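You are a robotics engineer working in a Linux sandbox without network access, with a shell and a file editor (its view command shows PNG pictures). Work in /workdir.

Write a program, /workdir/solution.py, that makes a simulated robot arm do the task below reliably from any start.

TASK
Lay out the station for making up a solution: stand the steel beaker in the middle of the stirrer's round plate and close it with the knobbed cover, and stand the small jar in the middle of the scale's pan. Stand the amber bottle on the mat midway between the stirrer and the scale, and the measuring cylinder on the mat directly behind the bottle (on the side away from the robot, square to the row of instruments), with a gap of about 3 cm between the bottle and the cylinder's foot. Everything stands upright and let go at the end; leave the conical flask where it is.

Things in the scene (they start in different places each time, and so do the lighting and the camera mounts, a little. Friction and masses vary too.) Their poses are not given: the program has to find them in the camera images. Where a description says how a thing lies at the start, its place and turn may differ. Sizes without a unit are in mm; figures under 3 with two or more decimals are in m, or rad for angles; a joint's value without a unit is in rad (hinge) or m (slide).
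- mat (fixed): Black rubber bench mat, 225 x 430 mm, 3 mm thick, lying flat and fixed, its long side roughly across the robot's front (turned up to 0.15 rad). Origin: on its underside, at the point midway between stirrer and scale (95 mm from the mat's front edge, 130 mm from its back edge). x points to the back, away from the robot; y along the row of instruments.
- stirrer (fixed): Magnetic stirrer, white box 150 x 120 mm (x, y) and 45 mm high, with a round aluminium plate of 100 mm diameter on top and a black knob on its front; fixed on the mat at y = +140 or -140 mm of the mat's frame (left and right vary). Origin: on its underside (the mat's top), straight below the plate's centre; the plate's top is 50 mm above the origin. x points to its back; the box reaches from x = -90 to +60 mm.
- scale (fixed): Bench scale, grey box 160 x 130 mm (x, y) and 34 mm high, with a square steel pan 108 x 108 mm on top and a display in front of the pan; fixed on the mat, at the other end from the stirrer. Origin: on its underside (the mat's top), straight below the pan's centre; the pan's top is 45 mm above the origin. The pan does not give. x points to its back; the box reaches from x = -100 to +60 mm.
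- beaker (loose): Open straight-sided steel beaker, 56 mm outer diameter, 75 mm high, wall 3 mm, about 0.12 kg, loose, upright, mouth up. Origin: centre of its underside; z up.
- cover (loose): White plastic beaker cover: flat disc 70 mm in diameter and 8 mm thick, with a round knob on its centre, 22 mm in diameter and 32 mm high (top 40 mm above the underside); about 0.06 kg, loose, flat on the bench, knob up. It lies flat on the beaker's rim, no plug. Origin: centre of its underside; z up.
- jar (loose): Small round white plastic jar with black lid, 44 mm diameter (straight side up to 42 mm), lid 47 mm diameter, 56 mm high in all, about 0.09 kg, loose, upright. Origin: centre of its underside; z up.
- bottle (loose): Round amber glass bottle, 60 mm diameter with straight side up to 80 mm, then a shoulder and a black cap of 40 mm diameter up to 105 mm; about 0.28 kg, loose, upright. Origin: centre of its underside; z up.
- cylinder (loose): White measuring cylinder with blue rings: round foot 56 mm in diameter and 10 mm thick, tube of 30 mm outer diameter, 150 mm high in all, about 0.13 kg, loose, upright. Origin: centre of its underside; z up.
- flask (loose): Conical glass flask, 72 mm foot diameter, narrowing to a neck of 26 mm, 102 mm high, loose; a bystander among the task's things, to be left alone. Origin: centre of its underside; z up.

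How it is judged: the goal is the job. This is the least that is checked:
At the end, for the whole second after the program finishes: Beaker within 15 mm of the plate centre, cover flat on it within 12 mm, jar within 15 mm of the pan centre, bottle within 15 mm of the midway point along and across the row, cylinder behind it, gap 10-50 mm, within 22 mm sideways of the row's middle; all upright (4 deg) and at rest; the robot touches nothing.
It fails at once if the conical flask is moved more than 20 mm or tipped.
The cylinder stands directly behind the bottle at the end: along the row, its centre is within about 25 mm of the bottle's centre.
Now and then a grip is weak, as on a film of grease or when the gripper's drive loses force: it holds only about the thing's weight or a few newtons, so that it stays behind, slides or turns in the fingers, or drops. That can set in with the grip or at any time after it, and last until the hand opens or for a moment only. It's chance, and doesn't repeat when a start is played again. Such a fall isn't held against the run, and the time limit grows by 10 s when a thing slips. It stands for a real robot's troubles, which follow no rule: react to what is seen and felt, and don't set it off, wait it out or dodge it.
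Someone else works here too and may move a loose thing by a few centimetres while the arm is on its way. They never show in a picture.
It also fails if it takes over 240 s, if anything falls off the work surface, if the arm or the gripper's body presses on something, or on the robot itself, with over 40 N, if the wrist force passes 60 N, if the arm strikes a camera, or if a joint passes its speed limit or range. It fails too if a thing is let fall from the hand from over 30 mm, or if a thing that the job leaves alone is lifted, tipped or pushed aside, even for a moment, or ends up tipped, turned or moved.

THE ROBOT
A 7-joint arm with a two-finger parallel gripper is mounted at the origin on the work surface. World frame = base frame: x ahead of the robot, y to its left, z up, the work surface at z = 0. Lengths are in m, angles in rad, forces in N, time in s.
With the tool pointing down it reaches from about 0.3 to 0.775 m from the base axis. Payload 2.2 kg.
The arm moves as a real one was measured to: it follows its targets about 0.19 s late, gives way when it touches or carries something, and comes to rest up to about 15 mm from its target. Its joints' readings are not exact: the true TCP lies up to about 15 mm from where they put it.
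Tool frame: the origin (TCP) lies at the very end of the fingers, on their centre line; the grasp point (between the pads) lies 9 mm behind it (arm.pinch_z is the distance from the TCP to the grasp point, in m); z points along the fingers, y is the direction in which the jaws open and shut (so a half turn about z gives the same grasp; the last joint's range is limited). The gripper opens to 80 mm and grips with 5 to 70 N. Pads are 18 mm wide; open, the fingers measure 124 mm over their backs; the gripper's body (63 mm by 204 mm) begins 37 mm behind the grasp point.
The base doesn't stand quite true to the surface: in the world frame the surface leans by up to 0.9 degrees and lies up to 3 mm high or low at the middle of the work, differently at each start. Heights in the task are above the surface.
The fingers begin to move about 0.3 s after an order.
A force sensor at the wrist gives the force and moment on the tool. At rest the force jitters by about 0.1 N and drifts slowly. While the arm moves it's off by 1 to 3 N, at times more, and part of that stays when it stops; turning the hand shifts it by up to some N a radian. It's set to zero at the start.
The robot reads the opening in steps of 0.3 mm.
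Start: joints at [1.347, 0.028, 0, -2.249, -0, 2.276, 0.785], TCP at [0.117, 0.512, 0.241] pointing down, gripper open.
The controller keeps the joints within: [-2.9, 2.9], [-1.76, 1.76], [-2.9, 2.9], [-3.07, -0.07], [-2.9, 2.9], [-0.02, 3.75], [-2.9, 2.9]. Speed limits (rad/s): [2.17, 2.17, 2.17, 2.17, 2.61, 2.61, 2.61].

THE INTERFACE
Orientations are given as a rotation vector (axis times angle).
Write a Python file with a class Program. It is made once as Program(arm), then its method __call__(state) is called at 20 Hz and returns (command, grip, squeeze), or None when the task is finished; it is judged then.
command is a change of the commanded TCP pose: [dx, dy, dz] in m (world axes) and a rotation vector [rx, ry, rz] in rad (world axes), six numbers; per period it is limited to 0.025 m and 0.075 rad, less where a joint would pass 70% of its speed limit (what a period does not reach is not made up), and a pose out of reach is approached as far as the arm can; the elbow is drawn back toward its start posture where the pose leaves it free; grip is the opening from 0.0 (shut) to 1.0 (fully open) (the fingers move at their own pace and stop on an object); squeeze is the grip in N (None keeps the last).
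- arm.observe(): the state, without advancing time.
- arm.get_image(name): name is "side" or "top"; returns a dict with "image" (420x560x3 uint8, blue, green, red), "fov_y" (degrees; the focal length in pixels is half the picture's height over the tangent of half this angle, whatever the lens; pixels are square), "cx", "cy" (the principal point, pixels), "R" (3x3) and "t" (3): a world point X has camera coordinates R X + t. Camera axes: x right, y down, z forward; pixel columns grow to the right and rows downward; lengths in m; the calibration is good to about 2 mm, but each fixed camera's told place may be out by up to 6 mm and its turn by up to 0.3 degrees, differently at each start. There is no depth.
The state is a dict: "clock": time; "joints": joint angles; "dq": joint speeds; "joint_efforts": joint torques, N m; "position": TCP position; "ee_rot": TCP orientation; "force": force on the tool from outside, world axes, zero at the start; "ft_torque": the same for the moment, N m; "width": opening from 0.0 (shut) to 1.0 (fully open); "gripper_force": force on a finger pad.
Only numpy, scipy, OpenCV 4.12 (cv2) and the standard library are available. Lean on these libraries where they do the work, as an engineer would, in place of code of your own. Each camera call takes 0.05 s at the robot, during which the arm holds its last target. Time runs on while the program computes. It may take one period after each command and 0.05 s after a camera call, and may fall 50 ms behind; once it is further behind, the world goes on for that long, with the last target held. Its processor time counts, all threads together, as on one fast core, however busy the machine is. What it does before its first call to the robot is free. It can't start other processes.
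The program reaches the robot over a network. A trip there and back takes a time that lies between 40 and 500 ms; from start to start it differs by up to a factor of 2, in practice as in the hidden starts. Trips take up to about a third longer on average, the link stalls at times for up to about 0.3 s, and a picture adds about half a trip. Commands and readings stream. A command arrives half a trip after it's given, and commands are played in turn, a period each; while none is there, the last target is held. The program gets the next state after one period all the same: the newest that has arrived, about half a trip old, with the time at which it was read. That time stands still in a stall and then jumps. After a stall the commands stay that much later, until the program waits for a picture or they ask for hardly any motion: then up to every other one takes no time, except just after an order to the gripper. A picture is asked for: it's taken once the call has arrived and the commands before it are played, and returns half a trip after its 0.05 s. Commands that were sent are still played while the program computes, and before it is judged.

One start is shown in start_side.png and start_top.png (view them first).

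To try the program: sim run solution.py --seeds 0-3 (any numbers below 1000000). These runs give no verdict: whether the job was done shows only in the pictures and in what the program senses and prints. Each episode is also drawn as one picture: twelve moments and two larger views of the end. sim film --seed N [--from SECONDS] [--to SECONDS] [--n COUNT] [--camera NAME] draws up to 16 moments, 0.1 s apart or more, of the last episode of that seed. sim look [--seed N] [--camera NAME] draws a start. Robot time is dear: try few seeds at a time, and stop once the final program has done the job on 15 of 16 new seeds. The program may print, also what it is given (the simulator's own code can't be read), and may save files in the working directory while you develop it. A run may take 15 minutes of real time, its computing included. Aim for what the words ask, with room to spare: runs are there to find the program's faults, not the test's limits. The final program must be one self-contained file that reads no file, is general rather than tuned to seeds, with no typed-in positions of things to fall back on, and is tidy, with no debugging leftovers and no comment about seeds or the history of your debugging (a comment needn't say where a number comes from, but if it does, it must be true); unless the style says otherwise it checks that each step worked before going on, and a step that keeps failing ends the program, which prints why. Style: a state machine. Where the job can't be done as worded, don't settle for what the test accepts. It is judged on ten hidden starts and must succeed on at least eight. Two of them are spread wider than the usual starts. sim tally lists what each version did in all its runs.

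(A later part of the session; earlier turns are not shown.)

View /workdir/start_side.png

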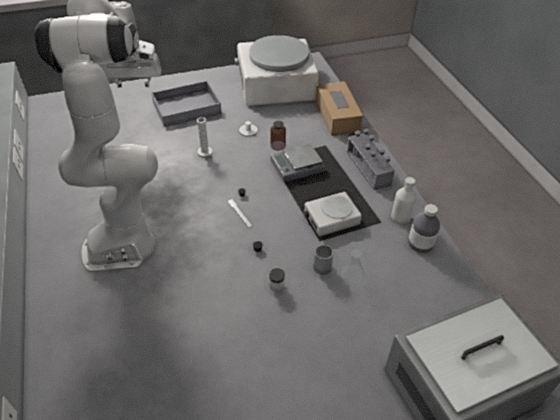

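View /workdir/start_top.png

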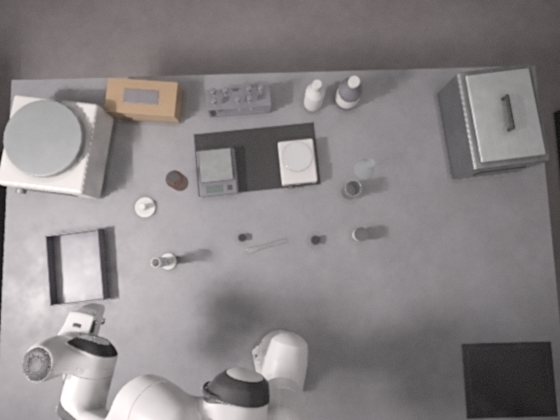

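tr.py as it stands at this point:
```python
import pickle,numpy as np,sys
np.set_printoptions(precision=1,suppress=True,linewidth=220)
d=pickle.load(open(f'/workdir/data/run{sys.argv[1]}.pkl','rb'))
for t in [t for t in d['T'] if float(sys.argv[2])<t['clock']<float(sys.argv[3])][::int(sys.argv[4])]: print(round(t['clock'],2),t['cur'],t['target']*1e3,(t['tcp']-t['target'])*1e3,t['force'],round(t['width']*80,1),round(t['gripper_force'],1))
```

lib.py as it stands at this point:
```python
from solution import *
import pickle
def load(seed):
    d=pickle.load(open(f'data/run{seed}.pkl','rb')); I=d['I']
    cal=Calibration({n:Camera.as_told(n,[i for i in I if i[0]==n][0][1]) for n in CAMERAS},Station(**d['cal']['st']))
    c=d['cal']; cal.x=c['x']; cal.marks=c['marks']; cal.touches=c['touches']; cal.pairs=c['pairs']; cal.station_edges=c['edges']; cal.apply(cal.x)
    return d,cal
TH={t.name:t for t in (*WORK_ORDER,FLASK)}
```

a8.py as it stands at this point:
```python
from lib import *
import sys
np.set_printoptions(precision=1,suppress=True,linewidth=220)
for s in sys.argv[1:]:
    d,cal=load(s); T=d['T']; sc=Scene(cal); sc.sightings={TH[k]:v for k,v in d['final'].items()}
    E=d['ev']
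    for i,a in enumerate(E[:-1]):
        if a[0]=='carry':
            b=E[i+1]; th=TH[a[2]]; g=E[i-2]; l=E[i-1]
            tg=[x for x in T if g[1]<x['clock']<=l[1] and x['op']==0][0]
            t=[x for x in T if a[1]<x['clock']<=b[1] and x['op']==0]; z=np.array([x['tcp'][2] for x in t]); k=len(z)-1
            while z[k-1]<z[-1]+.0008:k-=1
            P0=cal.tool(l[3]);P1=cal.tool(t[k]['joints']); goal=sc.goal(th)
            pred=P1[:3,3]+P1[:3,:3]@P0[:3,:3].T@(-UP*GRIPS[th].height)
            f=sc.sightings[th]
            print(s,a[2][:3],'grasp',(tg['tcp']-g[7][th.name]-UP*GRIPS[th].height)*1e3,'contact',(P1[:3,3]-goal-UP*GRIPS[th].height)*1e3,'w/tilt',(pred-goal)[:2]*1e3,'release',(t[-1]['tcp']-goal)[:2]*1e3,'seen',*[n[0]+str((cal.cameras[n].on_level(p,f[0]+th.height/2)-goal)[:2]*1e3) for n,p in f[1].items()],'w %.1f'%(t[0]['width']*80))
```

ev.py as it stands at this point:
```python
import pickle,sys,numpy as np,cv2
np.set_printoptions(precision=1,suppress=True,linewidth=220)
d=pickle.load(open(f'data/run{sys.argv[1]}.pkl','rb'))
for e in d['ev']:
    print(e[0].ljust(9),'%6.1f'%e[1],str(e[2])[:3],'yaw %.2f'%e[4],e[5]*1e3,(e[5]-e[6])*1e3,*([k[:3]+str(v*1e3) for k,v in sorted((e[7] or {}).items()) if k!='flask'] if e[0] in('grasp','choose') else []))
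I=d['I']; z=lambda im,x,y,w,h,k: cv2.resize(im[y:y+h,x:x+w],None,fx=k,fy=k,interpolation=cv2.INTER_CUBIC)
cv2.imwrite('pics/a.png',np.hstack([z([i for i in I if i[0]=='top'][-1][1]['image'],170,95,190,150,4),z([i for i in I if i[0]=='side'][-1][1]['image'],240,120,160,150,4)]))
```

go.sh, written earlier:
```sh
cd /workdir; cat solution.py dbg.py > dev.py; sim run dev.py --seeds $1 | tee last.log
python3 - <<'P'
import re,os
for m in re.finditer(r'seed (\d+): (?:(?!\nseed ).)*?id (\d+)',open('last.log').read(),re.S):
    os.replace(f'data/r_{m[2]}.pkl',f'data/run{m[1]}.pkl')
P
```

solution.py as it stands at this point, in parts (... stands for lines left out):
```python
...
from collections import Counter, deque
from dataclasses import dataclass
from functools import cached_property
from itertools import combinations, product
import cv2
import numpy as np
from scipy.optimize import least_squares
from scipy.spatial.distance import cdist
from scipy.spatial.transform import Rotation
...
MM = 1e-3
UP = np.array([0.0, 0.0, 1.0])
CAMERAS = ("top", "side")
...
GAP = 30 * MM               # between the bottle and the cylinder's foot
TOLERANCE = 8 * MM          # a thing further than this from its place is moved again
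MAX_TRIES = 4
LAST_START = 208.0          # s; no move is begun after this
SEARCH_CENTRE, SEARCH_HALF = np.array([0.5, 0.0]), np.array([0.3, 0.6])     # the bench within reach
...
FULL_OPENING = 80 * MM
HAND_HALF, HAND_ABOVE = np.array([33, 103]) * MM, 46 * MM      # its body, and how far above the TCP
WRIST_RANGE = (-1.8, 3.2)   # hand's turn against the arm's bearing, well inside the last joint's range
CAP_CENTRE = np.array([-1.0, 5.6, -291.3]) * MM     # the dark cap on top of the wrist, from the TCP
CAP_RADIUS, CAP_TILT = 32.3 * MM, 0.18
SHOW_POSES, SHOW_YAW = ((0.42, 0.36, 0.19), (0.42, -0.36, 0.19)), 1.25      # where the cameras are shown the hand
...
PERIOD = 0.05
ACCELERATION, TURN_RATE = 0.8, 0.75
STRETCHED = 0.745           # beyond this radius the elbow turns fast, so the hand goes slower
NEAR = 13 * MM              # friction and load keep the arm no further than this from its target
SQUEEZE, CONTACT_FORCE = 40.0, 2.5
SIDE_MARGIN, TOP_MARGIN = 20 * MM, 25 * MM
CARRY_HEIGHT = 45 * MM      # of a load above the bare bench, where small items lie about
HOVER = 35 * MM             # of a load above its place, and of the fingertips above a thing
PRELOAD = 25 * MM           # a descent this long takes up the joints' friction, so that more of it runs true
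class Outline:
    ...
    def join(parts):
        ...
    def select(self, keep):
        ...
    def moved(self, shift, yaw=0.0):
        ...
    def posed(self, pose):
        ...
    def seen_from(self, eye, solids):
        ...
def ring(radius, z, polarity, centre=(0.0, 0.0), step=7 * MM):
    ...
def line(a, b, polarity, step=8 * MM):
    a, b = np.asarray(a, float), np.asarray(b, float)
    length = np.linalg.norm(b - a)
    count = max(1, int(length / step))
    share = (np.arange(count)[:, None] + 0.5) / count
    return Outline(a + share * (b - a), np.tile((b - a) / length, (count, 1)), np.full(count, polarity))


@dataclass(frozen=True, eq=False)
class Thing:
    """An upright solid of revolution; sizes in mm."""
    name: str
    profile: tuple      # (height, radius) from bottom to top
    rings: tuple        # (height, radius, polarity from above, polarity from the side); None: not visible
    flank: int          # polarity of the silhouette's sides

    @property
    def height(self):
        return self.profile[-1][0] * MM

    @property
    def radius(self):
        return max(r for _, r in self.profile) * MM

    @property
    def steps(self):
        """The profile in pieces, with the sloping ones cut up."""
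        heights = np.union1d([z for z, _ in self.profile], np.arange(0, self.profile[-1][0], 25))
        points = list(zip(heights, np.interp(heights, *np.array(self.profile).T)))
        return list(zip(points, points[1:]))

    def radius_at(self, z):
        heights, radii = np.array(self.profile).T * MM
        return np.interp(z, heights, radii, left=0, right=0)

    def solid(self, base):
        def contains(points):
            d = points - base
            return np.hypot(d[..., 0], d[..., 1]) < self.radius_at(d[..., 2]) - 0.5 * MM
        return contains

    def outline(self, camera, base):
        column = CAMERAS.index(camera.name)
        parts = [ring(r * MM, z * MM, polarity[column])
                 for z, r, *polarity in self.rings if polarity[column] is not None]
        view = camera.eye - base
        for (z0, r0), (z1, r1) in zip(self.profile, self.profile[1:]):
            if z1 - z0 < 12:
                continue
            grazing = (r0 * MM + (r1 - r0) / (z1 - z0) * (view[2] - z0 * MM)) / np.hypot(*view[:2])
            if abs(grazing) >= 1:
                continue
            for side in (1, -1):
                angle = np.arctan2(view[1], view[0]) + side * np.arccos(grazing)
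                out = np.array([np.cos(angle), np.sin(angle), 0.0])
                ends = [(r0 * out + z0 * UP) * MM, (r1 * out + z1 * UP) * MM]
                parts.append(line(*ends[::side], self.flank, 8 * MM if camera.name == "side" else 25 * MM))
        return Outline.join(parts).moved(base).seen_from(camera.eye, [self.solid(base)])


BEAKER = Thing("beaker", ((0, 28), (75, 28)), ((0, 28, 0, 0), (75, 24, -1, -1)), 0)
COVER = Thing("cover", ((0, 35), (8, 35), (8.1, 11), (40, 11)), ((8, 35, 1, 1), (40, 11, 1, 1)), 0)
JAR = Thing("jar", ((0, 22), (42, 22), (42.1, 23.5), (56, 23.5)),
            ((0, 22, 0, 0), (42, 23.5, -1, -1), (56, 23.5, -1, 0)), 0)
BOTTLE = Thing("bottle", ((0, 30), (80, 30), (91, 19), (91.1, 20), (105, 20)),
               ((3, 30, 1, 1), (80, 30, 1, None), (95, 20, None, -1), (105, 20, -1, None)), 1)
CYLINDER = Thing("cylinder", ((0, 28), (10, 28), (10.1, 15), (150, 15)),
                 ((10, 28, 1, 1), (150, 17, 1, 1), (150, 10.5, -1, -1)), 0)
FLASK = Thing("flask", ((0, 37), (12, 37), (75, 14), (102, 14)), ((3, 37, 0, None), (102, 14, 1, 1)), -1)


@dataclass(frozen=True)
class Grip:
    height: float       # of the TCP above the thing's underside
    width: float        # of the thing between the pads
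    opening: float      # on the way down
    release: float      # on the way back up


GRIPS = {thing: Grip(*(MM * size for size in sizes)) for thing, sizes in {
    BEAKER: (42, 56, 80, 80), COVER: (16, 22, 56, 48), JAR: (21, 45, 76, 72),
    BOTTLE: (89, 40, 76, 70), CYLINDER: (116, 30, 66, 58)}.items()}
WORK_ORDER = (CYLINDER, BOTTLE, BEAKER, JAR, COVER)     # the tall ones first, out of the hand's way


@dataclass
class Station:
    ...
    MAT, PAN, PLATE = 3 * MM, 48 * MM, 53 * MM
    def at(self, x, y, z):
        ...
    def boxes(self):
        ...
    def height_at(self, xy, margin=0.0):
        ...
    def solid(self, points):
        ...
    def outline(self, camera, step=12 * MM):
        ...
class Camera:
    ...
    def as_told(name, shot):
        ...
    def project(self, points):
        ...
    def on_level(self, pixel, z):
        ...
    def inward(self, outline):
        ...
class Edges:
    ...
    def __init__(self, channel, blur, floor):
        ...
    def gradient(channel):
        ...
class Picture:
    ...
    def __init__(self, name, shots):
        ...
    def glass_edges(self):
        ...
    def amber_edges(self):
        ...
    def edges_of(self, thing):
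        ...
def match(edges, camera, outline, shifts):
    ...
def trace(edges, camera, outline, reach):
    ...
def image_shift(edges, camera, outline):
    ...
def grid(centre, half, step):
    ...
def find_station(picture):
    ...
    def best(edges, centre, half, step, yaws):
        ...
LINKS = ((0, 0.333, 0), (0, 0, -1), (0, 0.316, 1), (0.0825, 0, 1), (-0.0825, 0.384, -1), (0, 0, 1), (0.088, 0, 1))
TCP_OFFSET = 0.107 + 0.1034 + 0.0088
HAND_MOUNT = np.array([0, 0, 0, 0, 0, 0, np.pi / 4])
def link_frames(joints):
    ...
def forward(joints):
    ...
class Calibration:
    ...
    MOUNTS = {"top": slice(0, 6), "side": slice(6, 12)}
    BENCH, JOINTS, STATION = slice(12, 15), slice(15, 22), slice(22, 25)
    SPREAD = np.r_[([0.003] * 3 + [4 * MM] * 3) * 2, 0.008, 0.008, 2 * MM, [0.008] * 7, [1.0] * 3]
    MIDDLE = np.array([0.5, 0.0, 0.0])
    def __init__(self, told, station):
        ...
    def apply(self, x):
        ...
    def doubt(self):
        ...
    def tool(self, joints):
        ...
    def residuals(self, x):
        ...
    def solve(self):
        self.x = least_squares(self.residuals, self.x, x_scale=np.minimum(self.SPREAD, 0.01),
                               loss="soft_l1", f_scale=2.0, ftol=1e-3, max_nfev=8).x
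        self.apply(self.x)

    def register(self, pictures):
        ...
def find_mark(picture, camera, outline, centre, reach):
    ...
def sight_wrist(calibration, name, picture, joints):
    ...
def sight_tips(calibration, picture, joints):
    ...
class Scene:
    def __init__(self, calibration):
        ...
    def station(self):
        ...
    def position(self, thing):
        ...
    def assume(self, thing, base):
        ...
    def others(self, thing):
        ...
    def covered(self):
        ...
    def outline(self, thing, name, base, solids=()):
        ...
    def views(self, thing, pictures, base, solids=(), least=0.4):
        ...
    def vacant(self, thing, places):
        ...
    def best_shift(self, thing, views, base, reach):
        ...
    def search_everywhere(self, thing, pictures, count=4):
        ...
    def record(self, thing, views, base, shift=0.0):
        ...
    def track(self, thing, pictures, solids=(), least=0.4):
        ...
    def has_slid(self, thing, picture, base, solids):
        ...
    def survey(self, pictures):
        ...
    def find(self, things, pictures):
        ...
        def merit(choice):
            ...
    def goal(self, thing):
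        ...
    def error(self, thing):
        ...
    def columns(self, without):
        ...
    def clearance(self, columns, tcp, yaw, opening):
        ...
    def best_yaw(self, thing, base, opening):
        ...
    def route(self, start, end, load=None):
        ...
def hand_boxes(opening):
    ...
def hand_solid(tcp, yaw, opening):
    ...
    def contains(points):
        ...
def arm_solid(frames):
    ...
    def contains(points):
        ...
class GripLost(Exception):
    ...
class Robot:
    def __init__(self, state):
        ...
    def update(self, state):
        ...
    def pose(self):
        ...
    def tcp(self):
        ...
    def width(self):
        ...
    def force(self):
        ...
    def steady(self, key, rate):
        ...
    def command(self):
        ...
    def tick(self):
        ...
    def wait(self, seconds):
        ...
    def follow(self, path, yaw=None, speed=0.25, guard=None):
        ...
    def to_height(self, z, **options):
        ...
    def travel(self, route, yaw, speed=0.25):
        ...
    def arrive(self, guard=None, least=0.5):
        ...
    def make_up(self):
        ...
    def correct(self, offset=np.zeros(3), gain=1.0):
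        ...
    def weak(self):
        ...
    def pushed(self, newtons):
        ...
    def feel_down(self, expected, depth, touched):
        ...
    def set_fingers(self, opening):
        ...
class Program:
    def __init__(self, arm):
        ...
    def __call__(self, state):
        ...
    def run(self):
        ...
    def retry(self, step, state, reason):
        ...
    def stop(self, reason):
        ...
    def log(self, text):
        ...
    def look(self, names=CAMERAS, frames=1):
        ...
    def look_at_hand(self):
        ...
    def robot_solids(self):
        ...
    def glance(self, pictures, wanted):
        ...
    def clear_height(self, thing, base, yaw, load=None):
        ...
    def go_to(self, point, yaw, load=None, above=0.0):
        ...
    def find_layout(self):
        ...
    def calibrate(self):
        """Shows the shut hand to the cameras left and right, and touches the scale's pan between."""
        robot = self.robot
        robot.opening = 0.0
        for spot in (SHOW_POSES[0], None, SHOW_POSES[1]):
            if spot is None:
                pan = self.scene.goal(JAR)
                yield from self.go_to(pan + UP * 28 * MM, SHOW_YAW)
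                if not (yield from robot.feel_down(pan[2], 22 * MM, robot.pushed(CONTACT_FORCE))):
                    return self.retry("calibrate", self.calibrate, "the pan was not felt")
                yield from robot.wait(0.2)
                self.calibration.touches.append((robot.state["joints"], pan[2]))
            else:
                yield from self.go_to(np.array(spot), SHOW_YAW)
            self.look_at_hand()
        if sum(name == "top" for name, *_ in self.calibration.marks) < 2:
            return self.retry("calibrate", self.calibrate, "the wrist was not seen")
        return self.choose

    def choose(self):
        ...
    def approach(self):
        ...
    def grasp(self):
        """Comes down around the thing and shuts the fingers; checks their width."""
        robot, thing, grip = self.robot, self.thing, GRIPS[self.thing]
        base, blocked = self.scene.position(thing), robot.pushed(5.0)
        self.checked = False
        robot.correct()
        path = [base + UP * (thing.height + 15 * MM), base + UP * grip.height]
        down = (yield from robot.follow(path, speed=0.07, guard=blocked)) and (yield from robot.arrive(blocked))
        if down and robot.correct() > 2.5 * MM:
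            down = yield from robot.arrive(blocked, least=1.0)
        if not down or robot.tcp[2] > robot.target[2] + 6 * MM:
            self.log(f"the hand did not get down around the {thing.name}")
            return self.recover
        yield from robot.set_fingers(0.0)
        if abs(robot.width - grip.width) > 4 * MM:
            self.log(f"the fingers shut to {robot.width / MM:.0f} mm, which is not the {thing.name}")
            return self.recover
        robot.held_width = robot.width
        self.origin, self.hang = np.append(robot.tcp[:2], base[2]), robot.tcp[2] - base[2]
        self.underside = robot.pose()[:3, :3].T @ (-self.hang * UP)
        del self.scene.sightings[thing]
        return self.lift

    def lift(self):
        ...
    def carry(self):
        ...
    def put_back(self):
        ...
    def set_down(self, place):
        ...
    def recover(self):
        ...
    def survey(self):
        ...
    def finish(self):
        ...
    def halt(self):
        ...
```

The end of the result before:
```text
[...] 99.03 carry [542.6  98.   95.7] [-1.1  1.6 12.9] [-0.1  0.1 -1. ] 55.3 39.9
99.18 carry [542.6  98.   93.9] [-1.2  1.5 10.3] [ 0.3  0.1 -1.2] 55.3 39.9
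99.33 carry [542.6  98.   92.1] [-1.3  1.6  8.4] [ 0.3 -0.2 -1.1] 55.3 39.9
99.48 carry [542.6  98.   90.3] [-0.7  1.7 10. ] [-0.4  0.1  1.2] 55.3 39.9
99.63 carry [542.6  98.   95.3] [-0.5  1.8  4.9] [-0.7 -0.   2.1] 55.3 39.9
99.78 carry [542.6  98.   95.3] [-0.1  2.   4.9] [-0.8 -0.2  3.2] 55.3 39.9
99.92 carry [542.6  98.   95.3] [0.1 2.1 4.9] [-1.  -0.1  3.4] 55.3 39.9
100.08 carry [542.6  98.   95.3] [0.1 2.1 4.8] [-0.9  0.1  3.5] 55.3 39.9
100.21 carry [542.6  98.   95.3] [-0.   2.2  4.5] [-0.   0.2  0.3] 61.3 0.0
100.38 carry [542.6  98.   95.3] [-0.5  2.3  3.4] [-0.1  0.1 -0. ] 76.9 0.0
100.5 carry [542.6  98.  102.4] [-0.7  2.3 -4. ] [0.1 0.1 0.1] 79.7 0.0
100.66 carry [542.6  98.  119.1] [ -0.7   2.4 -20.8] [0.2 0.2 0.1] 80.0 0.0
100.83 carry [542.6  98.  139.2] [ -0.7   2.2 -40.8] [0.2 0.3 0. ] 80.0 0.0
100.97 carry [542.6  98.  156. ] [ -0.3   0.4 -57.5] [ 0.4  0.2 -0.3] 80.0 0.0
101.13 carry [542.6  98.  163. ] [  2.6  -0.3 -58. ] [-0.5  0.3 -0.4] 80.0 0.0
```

```bash
cd /workdir; python3 tr.py 20 24 32 4; echo; python3 tr.py 20 42.5 50 4; python3 - <<'E'
from lib import *
ims=[]
d,cal=load(20)
for i in [i for i in d['I'] if i[0]=='side' and i[3] in('lift','carry')][:6]:
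    u=cal.cameras['side'].project(cal.tool(i[2]['joints'])[:3,3]-UP*.04)
    ims.append(cv2.resize(cv2.getRectSubPix(i[1]['image'],(50,80),tuple(u)),None,fx=5,fy=5,interpolation=cv2.INTER_CUBIC))
cv2.imwrite('pics/a.png',np.hstack(ims))
E
```

View /workdir/pics/a.png

```text
24.01 grasp [350.2 224.3 116. ] [-0.4 -1.5  6.4] [-0.  -0.2 -0.5] 65.9 0.0
24.2 grasp [350.2 224.3 116. ] [-0.3 -1.5  2.9] [ 0.1  0.2 -0.1] 65.9 0.0
24.38 grasp [350.2 224.3 116. ] [-0.4 -1.4  2.2] [ 0.1 -0.   0. ] 65.9 0.0
24.6 grasp [350.2 224.3 116. ] [-0.4 -1.3  2.2] [ 0.2 -0.1  0.2] 65.9 0.0
24.81 grasp [350.2 224.3 116. ] [-0.4 -1.4  2.2] [-0.1 -0.1  0. ] 65.9 0.0
25.01 grasp [350.2 224.3 116. ] [-0.6 -0.8  2.2] [ 0.1 -0.1 -0.1] 65.9 0.0
25.21 grasp [350.2 224.3 116. ] [-0.9 -0.4  2.2] [ 0.1 -0.  -0.1] 56.1 0.0
25.4 grasp [350.2 224.3 116. ] [-0.7 -0.4  2.2] [0.4 0.1 0.4] 37.2 0.2
25.58 grasp [350.2 224.3 116. ] [-0.5 -0.4  2.1] [-0.   0.2  0.9] 29.2 38.5
25.8 lift [350.2 224.3 122.4] [-0.5 -0.3 -4.2] [0.  0.1 1. ] 29.2 38.5
26.01 lift [350.2 224.3 140.5] [ -0.5  -0.3 -22.3] [0.3 0.  1.1] 29.2 38.5
26.16 lift [350.2 224.3 151. ] [ -0.5  -0.3 -32.9] [ 0.1 -0.1  1.1] 29.2 38.5
26.41 lift [350.2 224.3 151. ] [  0.2  -1.2 -32.6] [ 0.3  0.1 -1.4] 29.2 38.5
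26.56 lift [350.2 224.3 151. ] [  2.1  -1.  -28.4] [ 0.1  0.1 -1.6] 29.2 38.5
26.8 lift [350.2 224.3 151. ] [  4.1  -0.3 -11.5] [ 0.3 -0.5 -1. ] 29.2 38.5
26.96 lift [350.2 224.3 151. ] [ 4.6  0.1 -6. ] [-0.4  0.1 -0.9] 29.2 38.5
27.77 carry [350.2 224.3 153.6] [ 4.5  0.1 -8.2] [-0.2  0.1 -1.3] 29.2 38.5
27.98 carry [350.2 224.3 161. ] [  4.5   0.2 -15.6] [-0.1  0.2 -1.5] 29.2 38.5
28.15 carry [348.7 215.5 161. ] [  5.8   8.9 -15.7] [-0.   0.2 -1.3] 29.2 38.5
28.37 carry [344.9 191.  161. ] [  8.7  32.6 -12.5] [ 0.7  0.2 -1. ] 29.2 38.5
28.57 carry [341.2 153.5 161. ] [13.4 68.1 -7.4] [ 0.3  0.5 -0.8] 29.2 38.5
28.74 carry [340.6 106.  161. ] [ 14.  105.9  -7.1] [ 0.5  1.  -0.4] 29.2 38.5
28.98 carry [348.8  52.1 161. ] [  1.7 124.6  -8.9] [-0.   0.5 -0.8] 29.2 38.5
29.18 carry [373.5  -0.7 161. ] [-24.1 133.6  -8.5] [-0.2  1.  -1.2] 29.2 38.5
29.38 carry [418.9 -38.7 161. ] [-66.4 118.   -6.9] [-0.1  0.8 -1.3] 29.2 38.5
29.58 carry [474.1 -55.2 161. ] [-110.6   77.5   -3.9] [-0.3 -0.8 -2.2] 29.2 38.5
29.74 carry [527.1 -57.6 161. ] [-150.2   49.1    0.5] [ 0.6 -1.3 -0.6] 29.2 38.6
29.93 carry [572.3 -53.  161. ] [-175.3   27.3    3.7] [-1.6  0.9 -1.5] 29.2 38.5
30.13 carry [606.5 -46.9 161. ] [-162.5   -1.9    9.9] [ 0.1  0.3 -0.7] 29.2 38.5
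30.38 carry [627.  -42.2 161. ] [-115.5  -17.6   10.5] [ 0.9 -0.5  0.4] 29.2 38.5
30.58 carry [632.  -41.1 160.2] [-73.8 -13.6   7.2] [ 0.9  0.9 -1.2] 29.2 38.5
30.77 carry [632.  -41.1 156.1] [-40.7  -8.    8.1] [ 0.7  0.4 -1.2] 29.2 38.5
30.97 carry [632.  -41.1 156.1] [-15.4  -3.1   6. ] [ 0.3  0.8 -1. ] 29.2 38.5
31.18 carry [632.  -41.1 156.1] [-3.8 -1.3  3. ] [ 0.5  0.3 -1.4] 29.2 38.6
31.38 carry [632.  -41.1 156.1] [-3.1 -1.6 -1.5] [ 0.3 -0.1 -1.4] 29.2 38.5
31.58 carry [632.  -41.1 155.5] [-2.2  0.4 -1.7] [ 0.3  0.1 -1.2] 29.2 38.5

42.57 grasp [ 511.1 -357.9   89. ] [-1.8  1.8  0.7] [0.2 0.6 0.2] 75.9 0.0
42.75 grasp [ 511.1 -357.9   89. ] [-0.6  1.1  1.8] [0.2 0.4 0.4] 75.9 0.0
42.95 grasp [ 511.1 -357.9   89. ] [-0.4  1.2  1.9] [0.1 0.5 0.1] 75.9 0.0
43.16 grasp [ 511.1 -357.9   89. ] [0.4 0.6 2.7] [0.4 0.1 0.3] 75.9 0.0
43.37 grasp [ 511.1 -357.9   89. ] [0.8 0.2 3.2] [ 0.1 -0.   0.2] 64.4 0.0
43.54 grasp [ 511.1 -357.9   89. ] [1.1 0.1 3.3] [-1.   1.1  2.8] 48.5 28.0
43.73 grasp [ 511.1 -357.9   89. ] [ 3.1 -1.3  5.5] [-0.2  0.4  1.9] 43.7 27.6
43.95 lift [ 511.1 -357.9   92.1] [ 3.1 -1.3  2.4] [-0.5  0.7  2.8] 43.7 28.0
44.15 lift [ 511.1 -357.9  108.9] [  3.1  -1.3 -14.4] [-0.3  0.3  3. ] 43.7 28.1
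44.36 lift [ 511.1 -357.9  123.2] [  3.1  -1.3 -28.8] [-0.  -0.1  2.9] 43.7 28.0
44.57 lift [ 511.1 -357.9  124. ] [  4.   -1.7 -27. ] [ 0.8 -0.5 -0.9] 39.5 30.5
44.77 lift [ 511.1 -357.9  124. ] [  6.1  -2.1 -18.7] [ 0.1  0.2 -2.7] 39.5 36.7
44.93 lift [ 511.1 -357.9  124. ] [  6.7  -2.3 -10. ] [-0.3  0.1 -2. ] 39.5 36.7
45.17 lift [ 511.1 -357.9  124. ] [ 6.7 -2.6 -7.3] [ 0.3  0.2 -2.2] 39.5 36.7
45.77 carry [ 511.1 -357.9  135.4] [  6.2  -2.3 -19.2] [ 0.1  0.1 -2. ] 39.5 36.7
45.92 carry [ 511.1 -357.9  155.1] [  6.2  -2.3 -38.9] [ 0.5 -0.2 -1.9] 39.5 36.7
46.14 carry [ 510.7 -357.2  162. ] [  6.3  -2.8 -43.5] [ 0.3 -0.1 -2.8] 39.5 36.6
46.36 carry [ 502.8 -340.   162. ] [ 13.7 -19.4 -27.4] [-0.5  0.  -2.8] 39.5 36.7
46.52 carry [ 489.4 -303.8  162. ] [ 27.  -55.4 -11.7] [ 0.3  0.2 -1.7] 39.5 36.7
46.76 carry [ 478.5 -253.1  162. ] [  35.6 -100.2   -6.8] [ 0.9 -0.9 -1.9] 39.5 36.7
46.92 carry [ 477.8 -194.8  162. ] [  27.6 -140.   -10.4] [-0.2 -1.2 -2.4] 39.5 36.7
47.17 carry [ 490.5 -137.9  162. ] [   3.  -141.8  -11.4] [ 0.4 -1.  -2. ] 39.5 36.7
47.36 carry [511.6 -90.5 162. ] [ -23.  -131.3  -10.1] [ 0.2 -0.6 -2.7] 39.5 36.7
47.57 carry [532.2 -57.9 162. ] [-39.7 -99.   -7.7] [ 0.2 -0.2 -1.8] 39.5 36.7
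47.77 carry [543.5 -42.7 162. ] [-38.5 -60.6  -5.6] [ 1.3  0.3 -2.1] 39.5 36.7
47.92 carry [544.  -42.  155.6] [-29.  -30.6   3.7] [-0.4  0.7 -1.6] 39.5 36.7
48.16 carry [544.  -42.  138.8] [-10.4  -2.4  23.2] [ 1.7  1.1 -2.7] 39.5 36.7
48.36 carry [544.  -42.  132.5] [-4.8  2.4 26. ] [ 1.1 -0.  -1.3] 39.5 36.7
48.55 carry [544.  -42.  132.5] [-6.7  0.3 15.7] [ 0.7  0.1 -1.7] 39.5 36.7
48.73 carry [544.  -42.  132.5] [-6.9 -0.4  2.2] [ 0.7 -0.3 -3.1] 39.5 36.7
48.96 carry [544.  -42.  132.5] [-7.  -0.  -3.7] [ 0.2 -0.2 -2.6] 39.5 36.7
```

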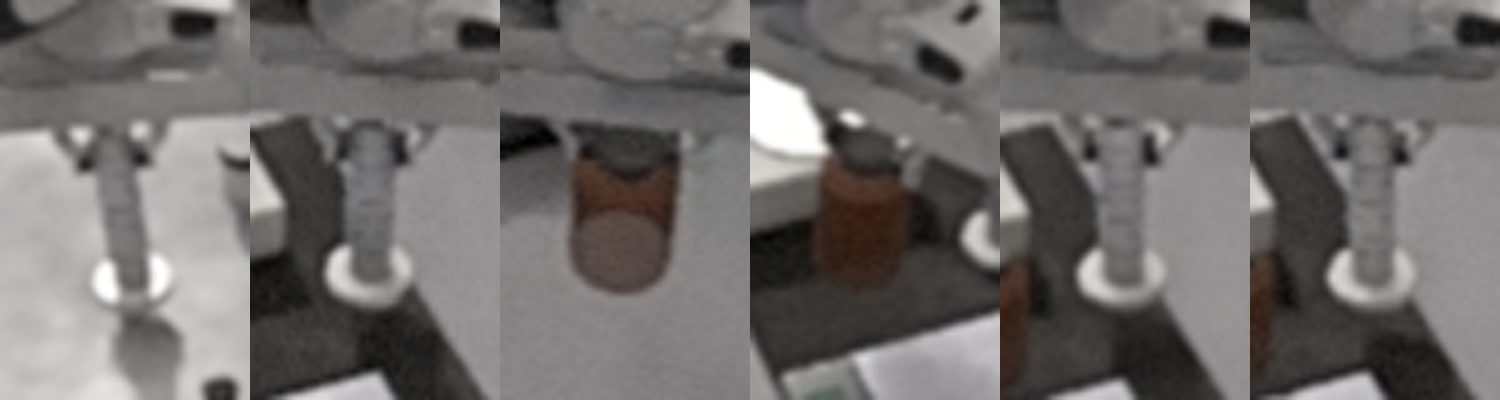

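```bash
cd /workdir; cat > res.py <<'E'
from lib import *
import sys
np.set_printoptions(precision=2,suppress=True,linewidth=220)
for s in sys.argv[1:]:
    d,cal=load(s); print(s,(cal.x/cal.SPREAD)[:22])
    for n,q,p,px,sg in cal.marks:
        T=cal.tool(q); r=cal.cameras[n].project(T[:3,:3]@p+T[:3,3])-px
        if len(sys.argv)<3 or np.abs(r).max()>.9: print('  ',n,'disc' if p[2]<-.1 else 'tip ',r,T[:3,3],(T[:3,3]-forward(q)[:3,3])*1e3)
    print('   touch',cal.residuals(cal.x)[-1]*.5,[(cal.cameras['side'].project(cal.cameras['top'].on_level(a,z))-b).round(1) for z,a,b in cal.pairs])
E
python3 res.py 20; python3 tr.py 20 9.5 13.5 3; python3 res.py 10 11 12 13 14 15 16 17 18 19 21
```

```text
20 [-0. -0. -0.  0. -0.  0. -0.  0. -0.  0.  0.  0.  0.  0. -0.  0.  0.  0. -0. -0. -0.  0.]
   top disc [ 0.7  -2.18] [0.42 0.36 0.19] [-0.  0. -0.]
   side tip  [ 1.51 -2.38] [0.42 0.36 0.19] [-0.  0. -0.]
   top disc [0.68 0.51] [ 0.54 -0.18  0.06] [-0.  0. -0.]
   side disc [-0.27 -1.07] [ 0.54 -0.18  0.06] [-0.  0. -0.]
   side tip  [ 1.55 -0.91] [ 0.54 -0.18  0.06] [-0.  0. -0.]
   top disc [0.6 2.1] [ 0.42 -0.36  0.19] [ 0.  0. -0.]
   side disc [-1.67 -1.33] [ 0.42 -0.36  0.19] [ 0.  0. -0.]
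   top disc [ 0.4  -1.47] [0.35 0.22 0.19] [-0.  0. -0.]
   top disc [1.38 0.04] [ 0.63 -0.04  0.15] [-0.  0. -0.]
   side disc [ 0.34 -1.63] [ 0.63 -0.04  0.15] [-0.  0. -0.]
   top disc [0.71 1.67] [ 0.51 -0.36  0.14] [ 0.  0. -0.]
   side disc [-1.31 -1.1 ] [ 0.51 -0.36  0.14] [ 0.  0. -0.]
   top disc [ 0.86 -0.07] [ 0.54 -0.04  0.13] [-0.  0. -0.]
   top disc [1.2  0.04] [ 0.63 -0.03  0.19] [-0.  0. -0.]
   side disc [ 0.52 -1.53] [ 0.63 -0.03  0.19] [-0.  0. -0.]
   top disc [ 1.34 -0.04] [ 0.64 -0.03  0.19] [-0.  0. -0.]
   side disc [ 0.44 -1.55] [ 0.64 -0.03  0.19] [-0.  0. -0.]
   top disc [ 1.24 -0.02] [ 0.63 -0.03  0.19] [-0.  0. -0.]
   side disc [ 0.42 -1.69] [ 0.63 -0.03  0.19] [-0.  0. -0.]
   top disc [ 1.1  -0.03] [ 0.64 -0.04  0.15] [-0.  0. -0.]
   side disc [ 0.47 -1.54] [ 0.64 -0.04  0.15] [-0.  0. -0.]
   top disc [ 0.46 -1.38] [0.53 0.26 0.11] [-0.  0. -0.]
   side disc [ 1.5  -2.05] [0.53 0.26 0.11] [-0.  0. -0.]
   top disc [ 1.05 -0.72] [0.55 0.1  0.13] [-0.  0. -0.]
   side disc [ 1.   -1.78] [0.55 0.1  0.13] [-0.  0. -0.]
   top disc [ 0.34 -1.95] [0.47 0.32 0.09] [-0.  0. -0.]
   top disc [1.09 0.65] [ 0.54 -0.18  0.11] [-0.  0. -0.]
   side disc [-0.32 -1.16] [ 0.54 -0.18  0.11] [-0.  0. -0.]
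   top disc [ 0.49 -2.03] [0.47 0.33 0.09] [-0.  0. -0.]
   top disc [ 0.34 -2.04] [0.47 0.33 0.09] [-0.  0. -0.]
   top disc [1.09 0.65] [ 0.54 -0.18  0.11] [-0.  0. -0.]
   side disc [-0.42 -1.23] [ 0.54 -0.18  0.11] [-0.  0. -0.]
   top disc [0.18 1.56] [ 0.36 -0.38  0.08] [ 0.  0. -0.]
   side disc [-1.32 -0.74] [ 0.36 -0.38  0.08] [ 0.  0. -0.]
   top disc [ 0.76 -0.72] [0.54 0.1  0.18] [-0.  0. -0.]
   side disc [ 0.87 -1.75] [0.54 0.1  0.18] [-0.  0. -0.]
   top disc [0.82 0.62] [ 0.55 -0.17  0.14] [-0.  0. -0.]
   side disc [-0.01 -1.2 ] [ 0.55 -0.17  0.14] [-0.  0. -0.]
   top disc [0.84 0.59] [ 0.55 -0.18  0.1 ] [-0.  0. -0.]
   side disc [-0.15 -1.03] [ 0.55 -0.18  0.1 ] [-0.  0. -0.]
   top disc [0.12 1.51] [ 0.37 -0.38  0.08] [ 0.  0. -0.]
   side disc [-1.36 -0.91] [ 0.37 -0.38  0.08] [ 0.  0. -0.]
   top disc [ 0.72 -0.68] [0.54 0.1  0.18] [-0.  0. -0.]
   side disc [ 0.7  -1.75] [0.54 0.1  0.18] [-0.  0. -0.]
   touch 7.172256234543643 [array([-0.6,  1.2]), array([-0.5, -1.4]), array([-0.5, -0.3]), array([-0.2, -0.8])]
9.56 calibrate [ 545.4 -182.   182.4] [-16.9  41.6  12.6] [ 0.7 -0.7  0.8] 0.5 0.0
9.71 calibrate [ 545.4 -182.   163.1] [-10.4  13.2  30.5] [-0.3 -1.   0.4] 0.5 0.0
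9.88 calibrate [ 545.4 -182.   137.5] [-5.2 -2.1 54.3] [ 0.1 -0.9  0.1] 0.5 0.0
10.03 calibrate [ 545.4 -182.   111. ] [-3.5 -2.4 76.2] [ 0.5 -0.2  0.7] 0.5 0.0
10.17 calibrate [ 545.4 -182.    89. ] [-4.6  0.9 87. ] [-0.6  0.5  0.3] 0.5 0.0
10.3 calibrate [ 545.4 -182.    76.9] [-3.3  1.5 81.6] [ 0.3 -0.6  0.7] 0.5 0.0
10.45 calibrate [ 545.4 -182.    76. ] [-2.2  1.  55.8] [-0.1 -0.   0.8] 0.5 0.0
10.62 calibrate [ 545.4 -182.    76. ] [-3.1  0.7 24.3] [-0.1  0.3 -0.4] 0.5 0.0
10.78 calibrate [ 545.4 -182.    76. ] [-4.9  0.8  5.7] [ 0.3  0.4 -0.7] 0.5 0.0
10.92 calibrate [ 545.4 -182.    76. ] [-5.7  1.1 -0.5] [-0.2  0.3 -0.4] 0.5 0.0
11.04 calibrate [ 545.4 -182.    76. ] [-4.6  1.1 -0.2] [-0.2 -0.  -0.1] 0.5 0.0
11.21 calibrate [ 545.4 -182.    76. ] [-3.2  1.1  0.3] [-0.1  0.   0.6] 0.5 0.0
11.34 calibrate [ 545.4 -182.    72.2] [-2.9  1.4  3.9] [-0.1  0.1  0.3] 0.5 0.0
11.51 calibrate [ 545.4 -182.    68.5] [-2.8  1.9  7.3] [0.2 0.2 0.1] 0.5 0.0
11.68 calibrate [ 545.4 -182.    64.7] [-2.7  1.9 10.7] [0.1 0.3 0.1] 0.5 0.0
11.82 calibrate [ 545.4 -182.    61. ] [-2.5  1.8 14.2] [-0.1  0.4  0.3] 0.5 0.0
11.97 calibrate [ 545.4 -182.    57.2] [-2.4  1.7 16.5] [-0.   0.   0.5] 0.5 0.0
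12.12 calibrate [ 545.4 -182.    53.5] [-2.7  1.7 16.9] [0.4 0.  0.2] 0.5 0.0
12.28 calibrate [ 545.4 -182.    49.7] [-3.1  1.7 16.4] [-0.1 -0.2  0.3] 0.5 0.0
12.42 calibrate [ 545.4 -182.    46.6] [-3.5  1.7 15.7] [ 0.  -0.1 -0.3] 0.5 0.0
12.57 calibrate [ 545.4 -182.    44.8] [-4.   1.8 13.6] [-0.1  0.3 -0.1] 0.5 0.0
12.72 calibrate [ 545.4 -182.    43. ] [-4.2  1.8 12.2] [-8.1  2.5 16.8] 0.5 9.7
12.86 calibrate [ 545.4 -182.    42.4] [-4.   1.7 12.8] [-3.2  1.3  6.2] 0.5 2.8
13.01 calibrate [ 545.4 -182.    43.3] [-4.1  1.7 11.8] [-4.4  1.8 10. ] 0.5 5.0
10 [-0.18 -0.37  0.56 -0.27  0.2   0.27  0.71 -0.79 -0.05  0.22 -0.6  -1.17 -0.72 -0.94 -0.22 -0.35  0.7   1.61 -0.52 -0.09 -0.27  0.01]
   touch 0.161369841214537 [array([-0.3, -0.2]), array([-0.3,  0.2]), array([0. , 0.2]), array([-0. ,  0.1])]
11 [-1.13  0.02 -0.2   0.59  0.32  0.3   0.17 -0.09 -0.16  0.19  0.53 -0.82  0.48  0.08  0.15  0.25  0.41  1.51 -0.15  0.15 -0.08  0.05]
   side tip  [1.15 0.03] [0.41 0.36 0.19] [-6.    4.55 -0.81]
   touch -0.08100332773790936 [array([0.3, 0.1]), array([-0.4, -0.2]), array([0.2, 0.1]), array([-0.1,  0.1])]
12 [ 0.57 -0.84  1.09  0.24 -0.04  0.44 -0.52 -1.24 -0.84  0.55 -1.   -0.84  0.41  0.53 -0.37  0.15  0.44  1.22 -0.86 -0.54 -0.79  0.04]
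   touch 0.16931463238624433 [array([ 0. , -0.6]), array([ 0.5, -0.4]), array([0.3, 0.2]), array([-0.1, -0.1])]
13 [ 0.85 -0.33  0.06 -0.32 -0.42 -0.49 -0.55 -0.99  0.75  0.2  -0.06 -0.62 -0.64 -1.15 -0.41  0.13  0.42  1.47 -0.46  0.55 -0.31  0.05]
   touch 0.10250816333155777 [array([ 0.2, -0.2]), array([-0.1, -0.2]), array([0. , 0.5]), array([0.2, 0. ])]
14 [-0.28 -0.02 -0.06  0.34 -0.87 -0.23 -0.65  0.08 -0.74  0.61  0.27  0.2   0.72  0.08 -0.64  0.41  0.59  1.65 -0.4   0.53  0.32  0.02]
   touch 0.08976541655852238 [array([ 0.1, -0.2]), array([-0.2,  0.2]), array([ 0.2, -0.1]), array([-0.2, -0. ])]
15 [-0.43 -0.85 -0.45 -0.4  -0.02  0.04 -0.66 -0.05  0.36  0.38 -0.35 -0.28 -1.22 -0.54  0.55  0.07  0.36  1.54 -0.54  0.36 -0.57  0.05]
   touch 0.05111673604721312 [array([ 0.1, -0.1]), array([-0.2, -0.3]), array([-0.2,  0.4]), array([-0.2, -0.1])]
16 [-0.65  0.62  0.53  0.21  0.56 -0.44 -0.53  0.19 -1.21 -0.14  0.04 -0.48  0.36 -0.52 -1.07  0.04  0.45  1.4  -0.8  -0.1   0.04  0.03]
   touch 0.13427485865345756 [array([-0.3,  0.1]), array([0. , 0.1]), array([0.4, 0. ]), array([0.2, 0.4])]
17 [-0.81 -1.43 -0.05  0.68 -0.33  0.09 -0.41 -0.09 -0.36  0.52  0.38 -0.89 -0.88  0.07 -0.1   0.24  0.37  1.28 -0.87  0.13 -0.37  0.03]
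   touch 0.152382923707145 [array([-0. ,  0.1]), array([0.2, 0.2]), array([-0.3,  0.4]), array([-0.4, -0.2])]
18 [ 0.16 -0.97  0.14 -0.29  0.21  0.83  1.   -0.2  -0.61  0.41 -0.59 -0.94 -0.4   0.55 -0.73  0.42  0.71  1.13 -0.63  0.31 -0.24  0.02]
   touch 0.1666052337809809 [array([-0.1, -0.5]), array([-0. , -0.2]), array([-0.2,  0.1]), array([-0.1, -0.1])]
19 [ 0.12 -1.29 -0.26 -0.99 -0.05  1.04  0.13  0.44 -0.3   0.2  -0.1  -0.47 -0.87  0.8   0.25  0.43  0.59  1.41 -0.56 -0.15 -0.6   0.05]
   side disc [-0.98 -0.53] [ 0.36 -0.25  0.19] [ 1.65  8.62 -1.08]
   touch 0.17130035429269858 [array([-0.1, -0.3]), array([-0.2, -0.2]), array([-0.1,  0.5]), array([-0.1, -0.2])]
21 [ 0.77 -1.25 -0.05 -0.46 -0.62 -0.94 -0.37 -0.49  0.53  0.44  0.17  0.43  0.81 -1.25 -0.18 -0.18  0.7   1.43 -0.38 -0.1  -0.85  0.02]
   touch 0.2147048485969319 [array([-0.,  0.]), array([-0., -0.]), array([-0.1, -0.1]), array([0. , 0.4])]
```

```bash
cd /workdir; python3 - <<'E'
s=open('solution.py').read()
def rep(a,b):
    global s
    assert s.count(a)==1,(a,s.count(a)); s=s.replace(a,b)
rep('''        self.x = least_squares(self.residuals, self.x, x_scale=np.minimum(self.SPREAD, 0.01),
                               loss="soft_l1", f_scale=2.0, ftol=1e-3, max_nfev=8).x
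        self.apply(self.x)
''','''        fit = least_squares(lambda change: self.residuals(self.x + change), np.zeros_like(self.x),
                            x_scale=np.minimum(self.SPREAD, 0.01), loss="soft_l1", f_scale=2.0, ftol=1e-3, max_nfev=10)
        self.x = self.x + fit.x
        self.apply(self.x)

    def fits_hand(self):
        """Whether the hand was seen and felt often enough, and where the estimate puts it."""
        misfit = np.abs(self.residuals(self.x)[-(2 * len(self.marks) + len(self.touches)):])
        return sum(name == "top" for name, *_ in self.marks) >= 2 and np.median(misfit) < 1.5 and misfit[-1] < 4
''')
rep('''        if sum(name == "top" for name, *_ in self.calibration.marks) < 2:
            return self.retry("calibrate", self.calibrate, "the wrist was not seen")
''','''        if not self.calibration.fits_hand():
            self.calibration.marks, self.calibration.touches = [], []
            return self.retry("calibrate", self.calibrate, "the cameras and the arm do not agree")
''')
rep("gain=1.4","gain=1.15")
rep("if abs(robot.width - grip.width) > 4 * MM:","if abs(robot.width - grip.width) > 3.5 * MM:")
rep("JAR: (21, 45,","JAR: (21, 44.5,")
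open('solution.py','w').write(s)
E
cat >> dbg.py <<'E'

_Q=Program
Robot.fake=False
Robot.width=property(lambda s: 0. if s.fake else s.state['width']*FULL_OPENING)
class Program(_Q):
    "recovery test: fakes a lost grip by opening the fingers"
    done=set()
    def __call__(s,st):
        r=super().__call__(st)
        if r and s.cur=='carry' and s.thing.name in('cover','bottle') and s.thing not in s.done and s.robot.held_width:
            g=s.scene.goal(s.thing); d=np.hypot(*(s.robot.target-g)[:2])
            if (d<.02 and s.robot.tcp[2]-g[2]-s.hang<.034) if s.thing is COVER else d<.09:
                s.done.add(s.thing); s.robot.opening=.07; s.n=12
        if getattr(s,'n',0):
            s.n-=1; s.robot.fake=s.n==0
        if s.cur=='survey': s.robot.fake=False
        return r
E
bash go.sh 20; cp dbg0.py dbg.py; python3 res.py 20 21; python3 a8.py 20
```

```text
seed 20: ran (104.75 s, 2.39 s of it while the program computed)
  peaks (forces smoothed over 0.04 s; joint_speed as a share of its limit): {'wrist_N': 10.84, 'joint_speed': 0.41}; upsets: ['beaker was moved 26 mm at 5.9 s']
  printed:
      37.9 s  set down the cylinder
      45.7 s  the bottle slipped in the fingers
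      65.7 s  the bottle slipped in the fingers
      80.1 s  the fingers shut to 1 mm, which is not the bottle
      95.6 s  the fingers shut to 1 mm, which is not the bottle
     102.6 s  stopped: the bottle is not in place after 4 tries
    id 366372
    cylinder [2.1 3.6 0. ]; bottle [-181.7  -34.7   -3. ]; beaker [ -9.3 162.9 -53. ]; jar [-73.2 511.1 -48. ]; cover [-166.2 -638.4  -75. ]; 
seed 20 drawn, picture: /workdir/pics/film_47_20.png
1 run
20 [-0.53  0.85 -0.2  -0.33  0.31 -1.42 -0.35  0.36 -0.77  0.11  0.85  0.06  1.16  0.27 -0.32  0.35  0.38  1.16 -0.86 -0.74 -0.61  0.  ]
   touch 0.03506676079374077 [array([-0.3, -0.2]), array([ 0.1, -0.3]), array([-0.1,  0.2]), array([0.2, 0.2])]
21 [ 0.77 -1.25 -0.05 -0.46 -0.62 -0.94 -0.37 -0.49  0.53  0.44  0.17  0.43  0.81 -1.25 -0.18 -0.18  0.7   1.43 -0.38 -0.1  -0.85  0.02]
   touch 0.2147048485969319 [array([-0.,  0.]), array([-0., -0.]), array([-0.1, -0.1]), array([0. , 0.4])]
20 cyl grasp [ 0.  -0.6  1.4] contact [ 1.1 -1.6  4.4] w/tilt [ 1.1 -0.7] release [ 2.6 -0.7] seen t[2.1 3.3] s[2.2 4.2] w 29.4
20 bot grasp [-1.3  0.6  0.4] contact [ -27.9 -305.7   60.9] w/tilt [ -27.  -305.9] release [ -48.3 -235.8] seen t[-181.8  -33.8] s[-181.7  -36.5] w 39.0
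```

```bash
cd /workdir; python3 - <<'E'
from lib import *
d,cal=load(20)
I=[i for i in d['I'] if i[3]=='survey']
z=lambda im,x,y,w,h,k: cv2.resize(im[y:y+h,x:x+w],None,fx=k,fy=k,interpolation=cv2.INTER_CUBIC)
cv2.imwrite('pics/a.png',np.vstack([np.hstack([z(I[k][1]['image'],190,120,190,150,4),z(I[k+1][1]['image'],210,140,160,150,4)]) for k in (0,2)]))
E
python3 ev.py 20 | cut -c1-150 | sed -n 8,22p; sim tally | tail -3
```

View /workdir/pics/film_47_20.png

```text
choose      37.9 cyl yaw 1.12 [638.7 -37.4 138.5] [  6.9  -0.1 -49.5] bea[533.4 265.6   0. ] bot[ 511.1 -353.     0. ] cov[ 366.8 -374.     0. ] cyl[6
approach    38.0 bot yaw 1.12 [638.8 -37.4 145.2] [  7.   -0.1 -42.8]
grasp       42.1 bot yaw 1.10 [ 509.7 -351.   139.6] [-1.3  2.  -0.4] bea[533.4 265.8   0. ] bot[ 511.  -352.7    0. ] cov[ 366.7 -373.7    0. ] cyl[6
lift        44.8 bot yaw 1.10 [ 511.  -352.3   90.7] [0.  0.4 1.7]
recover     45.7 bot yaw 1.10 [ 515.9 -353.9  108. ] [  4.8  -1.2 -16. ]
survey      47.5 bot yaw 1.10 [ 517.2 -355.   189.1] [  6.1  -2.3 -52.9]
choose      52.6 bot yaw 1.35 [119.  508.4 241.4] [ 1.7 -3.7 -0.6] bea[533.1 265.4   0. ] bot[ 517.5 -355.7    0. ] cov[ 366.7 -373.7    0. ] cyl[633.
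approach    52.9 bot yaw 1.35 [119.1 508.3 241.4] [ 1.8 -3.7 -0.6]
grasp       59.0 bot yaw 1.09 [ 516.8 -353.3  136.9] [-0.6  2.4 -3.1] bea[533.1 265.5   0. ] bot[ 517.4 -355.7    0. ] cov[ 366.7 -373.6    0. ] cyl[6
lift        61.7 bot yaw 1.09 [ 517.1 -355.7   89.1] [-0.3 -0.   0.1]
carry       63.5 bot yaw 1.09 [ 523.1 -357.9  117.1] [ 5.7 -2.3 -6.9]
recover     65.7 bot yaw 0.58 [ 503.8 -103.1  157.9] [-39.9 -65.3  -4.1]
survey      67.3 bot yaw 0.58 [546.6 -39.2 175.7] [  2.9  -1.4 -66.3]
choose      71.8 bot yaw 1.35 [118.7 508.5 241.8] [ 1.4 -3.6 -0.2] bea[533.1 265.2   0. ] bot[361.5 -72.7   0. ] cov[ 366.7 -373.6    0. ] cyl[633.9 -
approach    72.0 bot yaw 1.35 [118.8 508.5 241.8] [ 1.4 -3.6 -0.2]
version 10, dev.py: 2 runs, on seeds 20-21; peak wrist force 12 N, highest fall 8 mm, largest shift of a thing to be left alone 0 mm
version 11, dev.py: 1 runs, on seeds 20; peak wrist force 11 N, highest fall 45 mm, largest shift of a thing to be left alone 0 mm
The program as it stands hasn't run.
```

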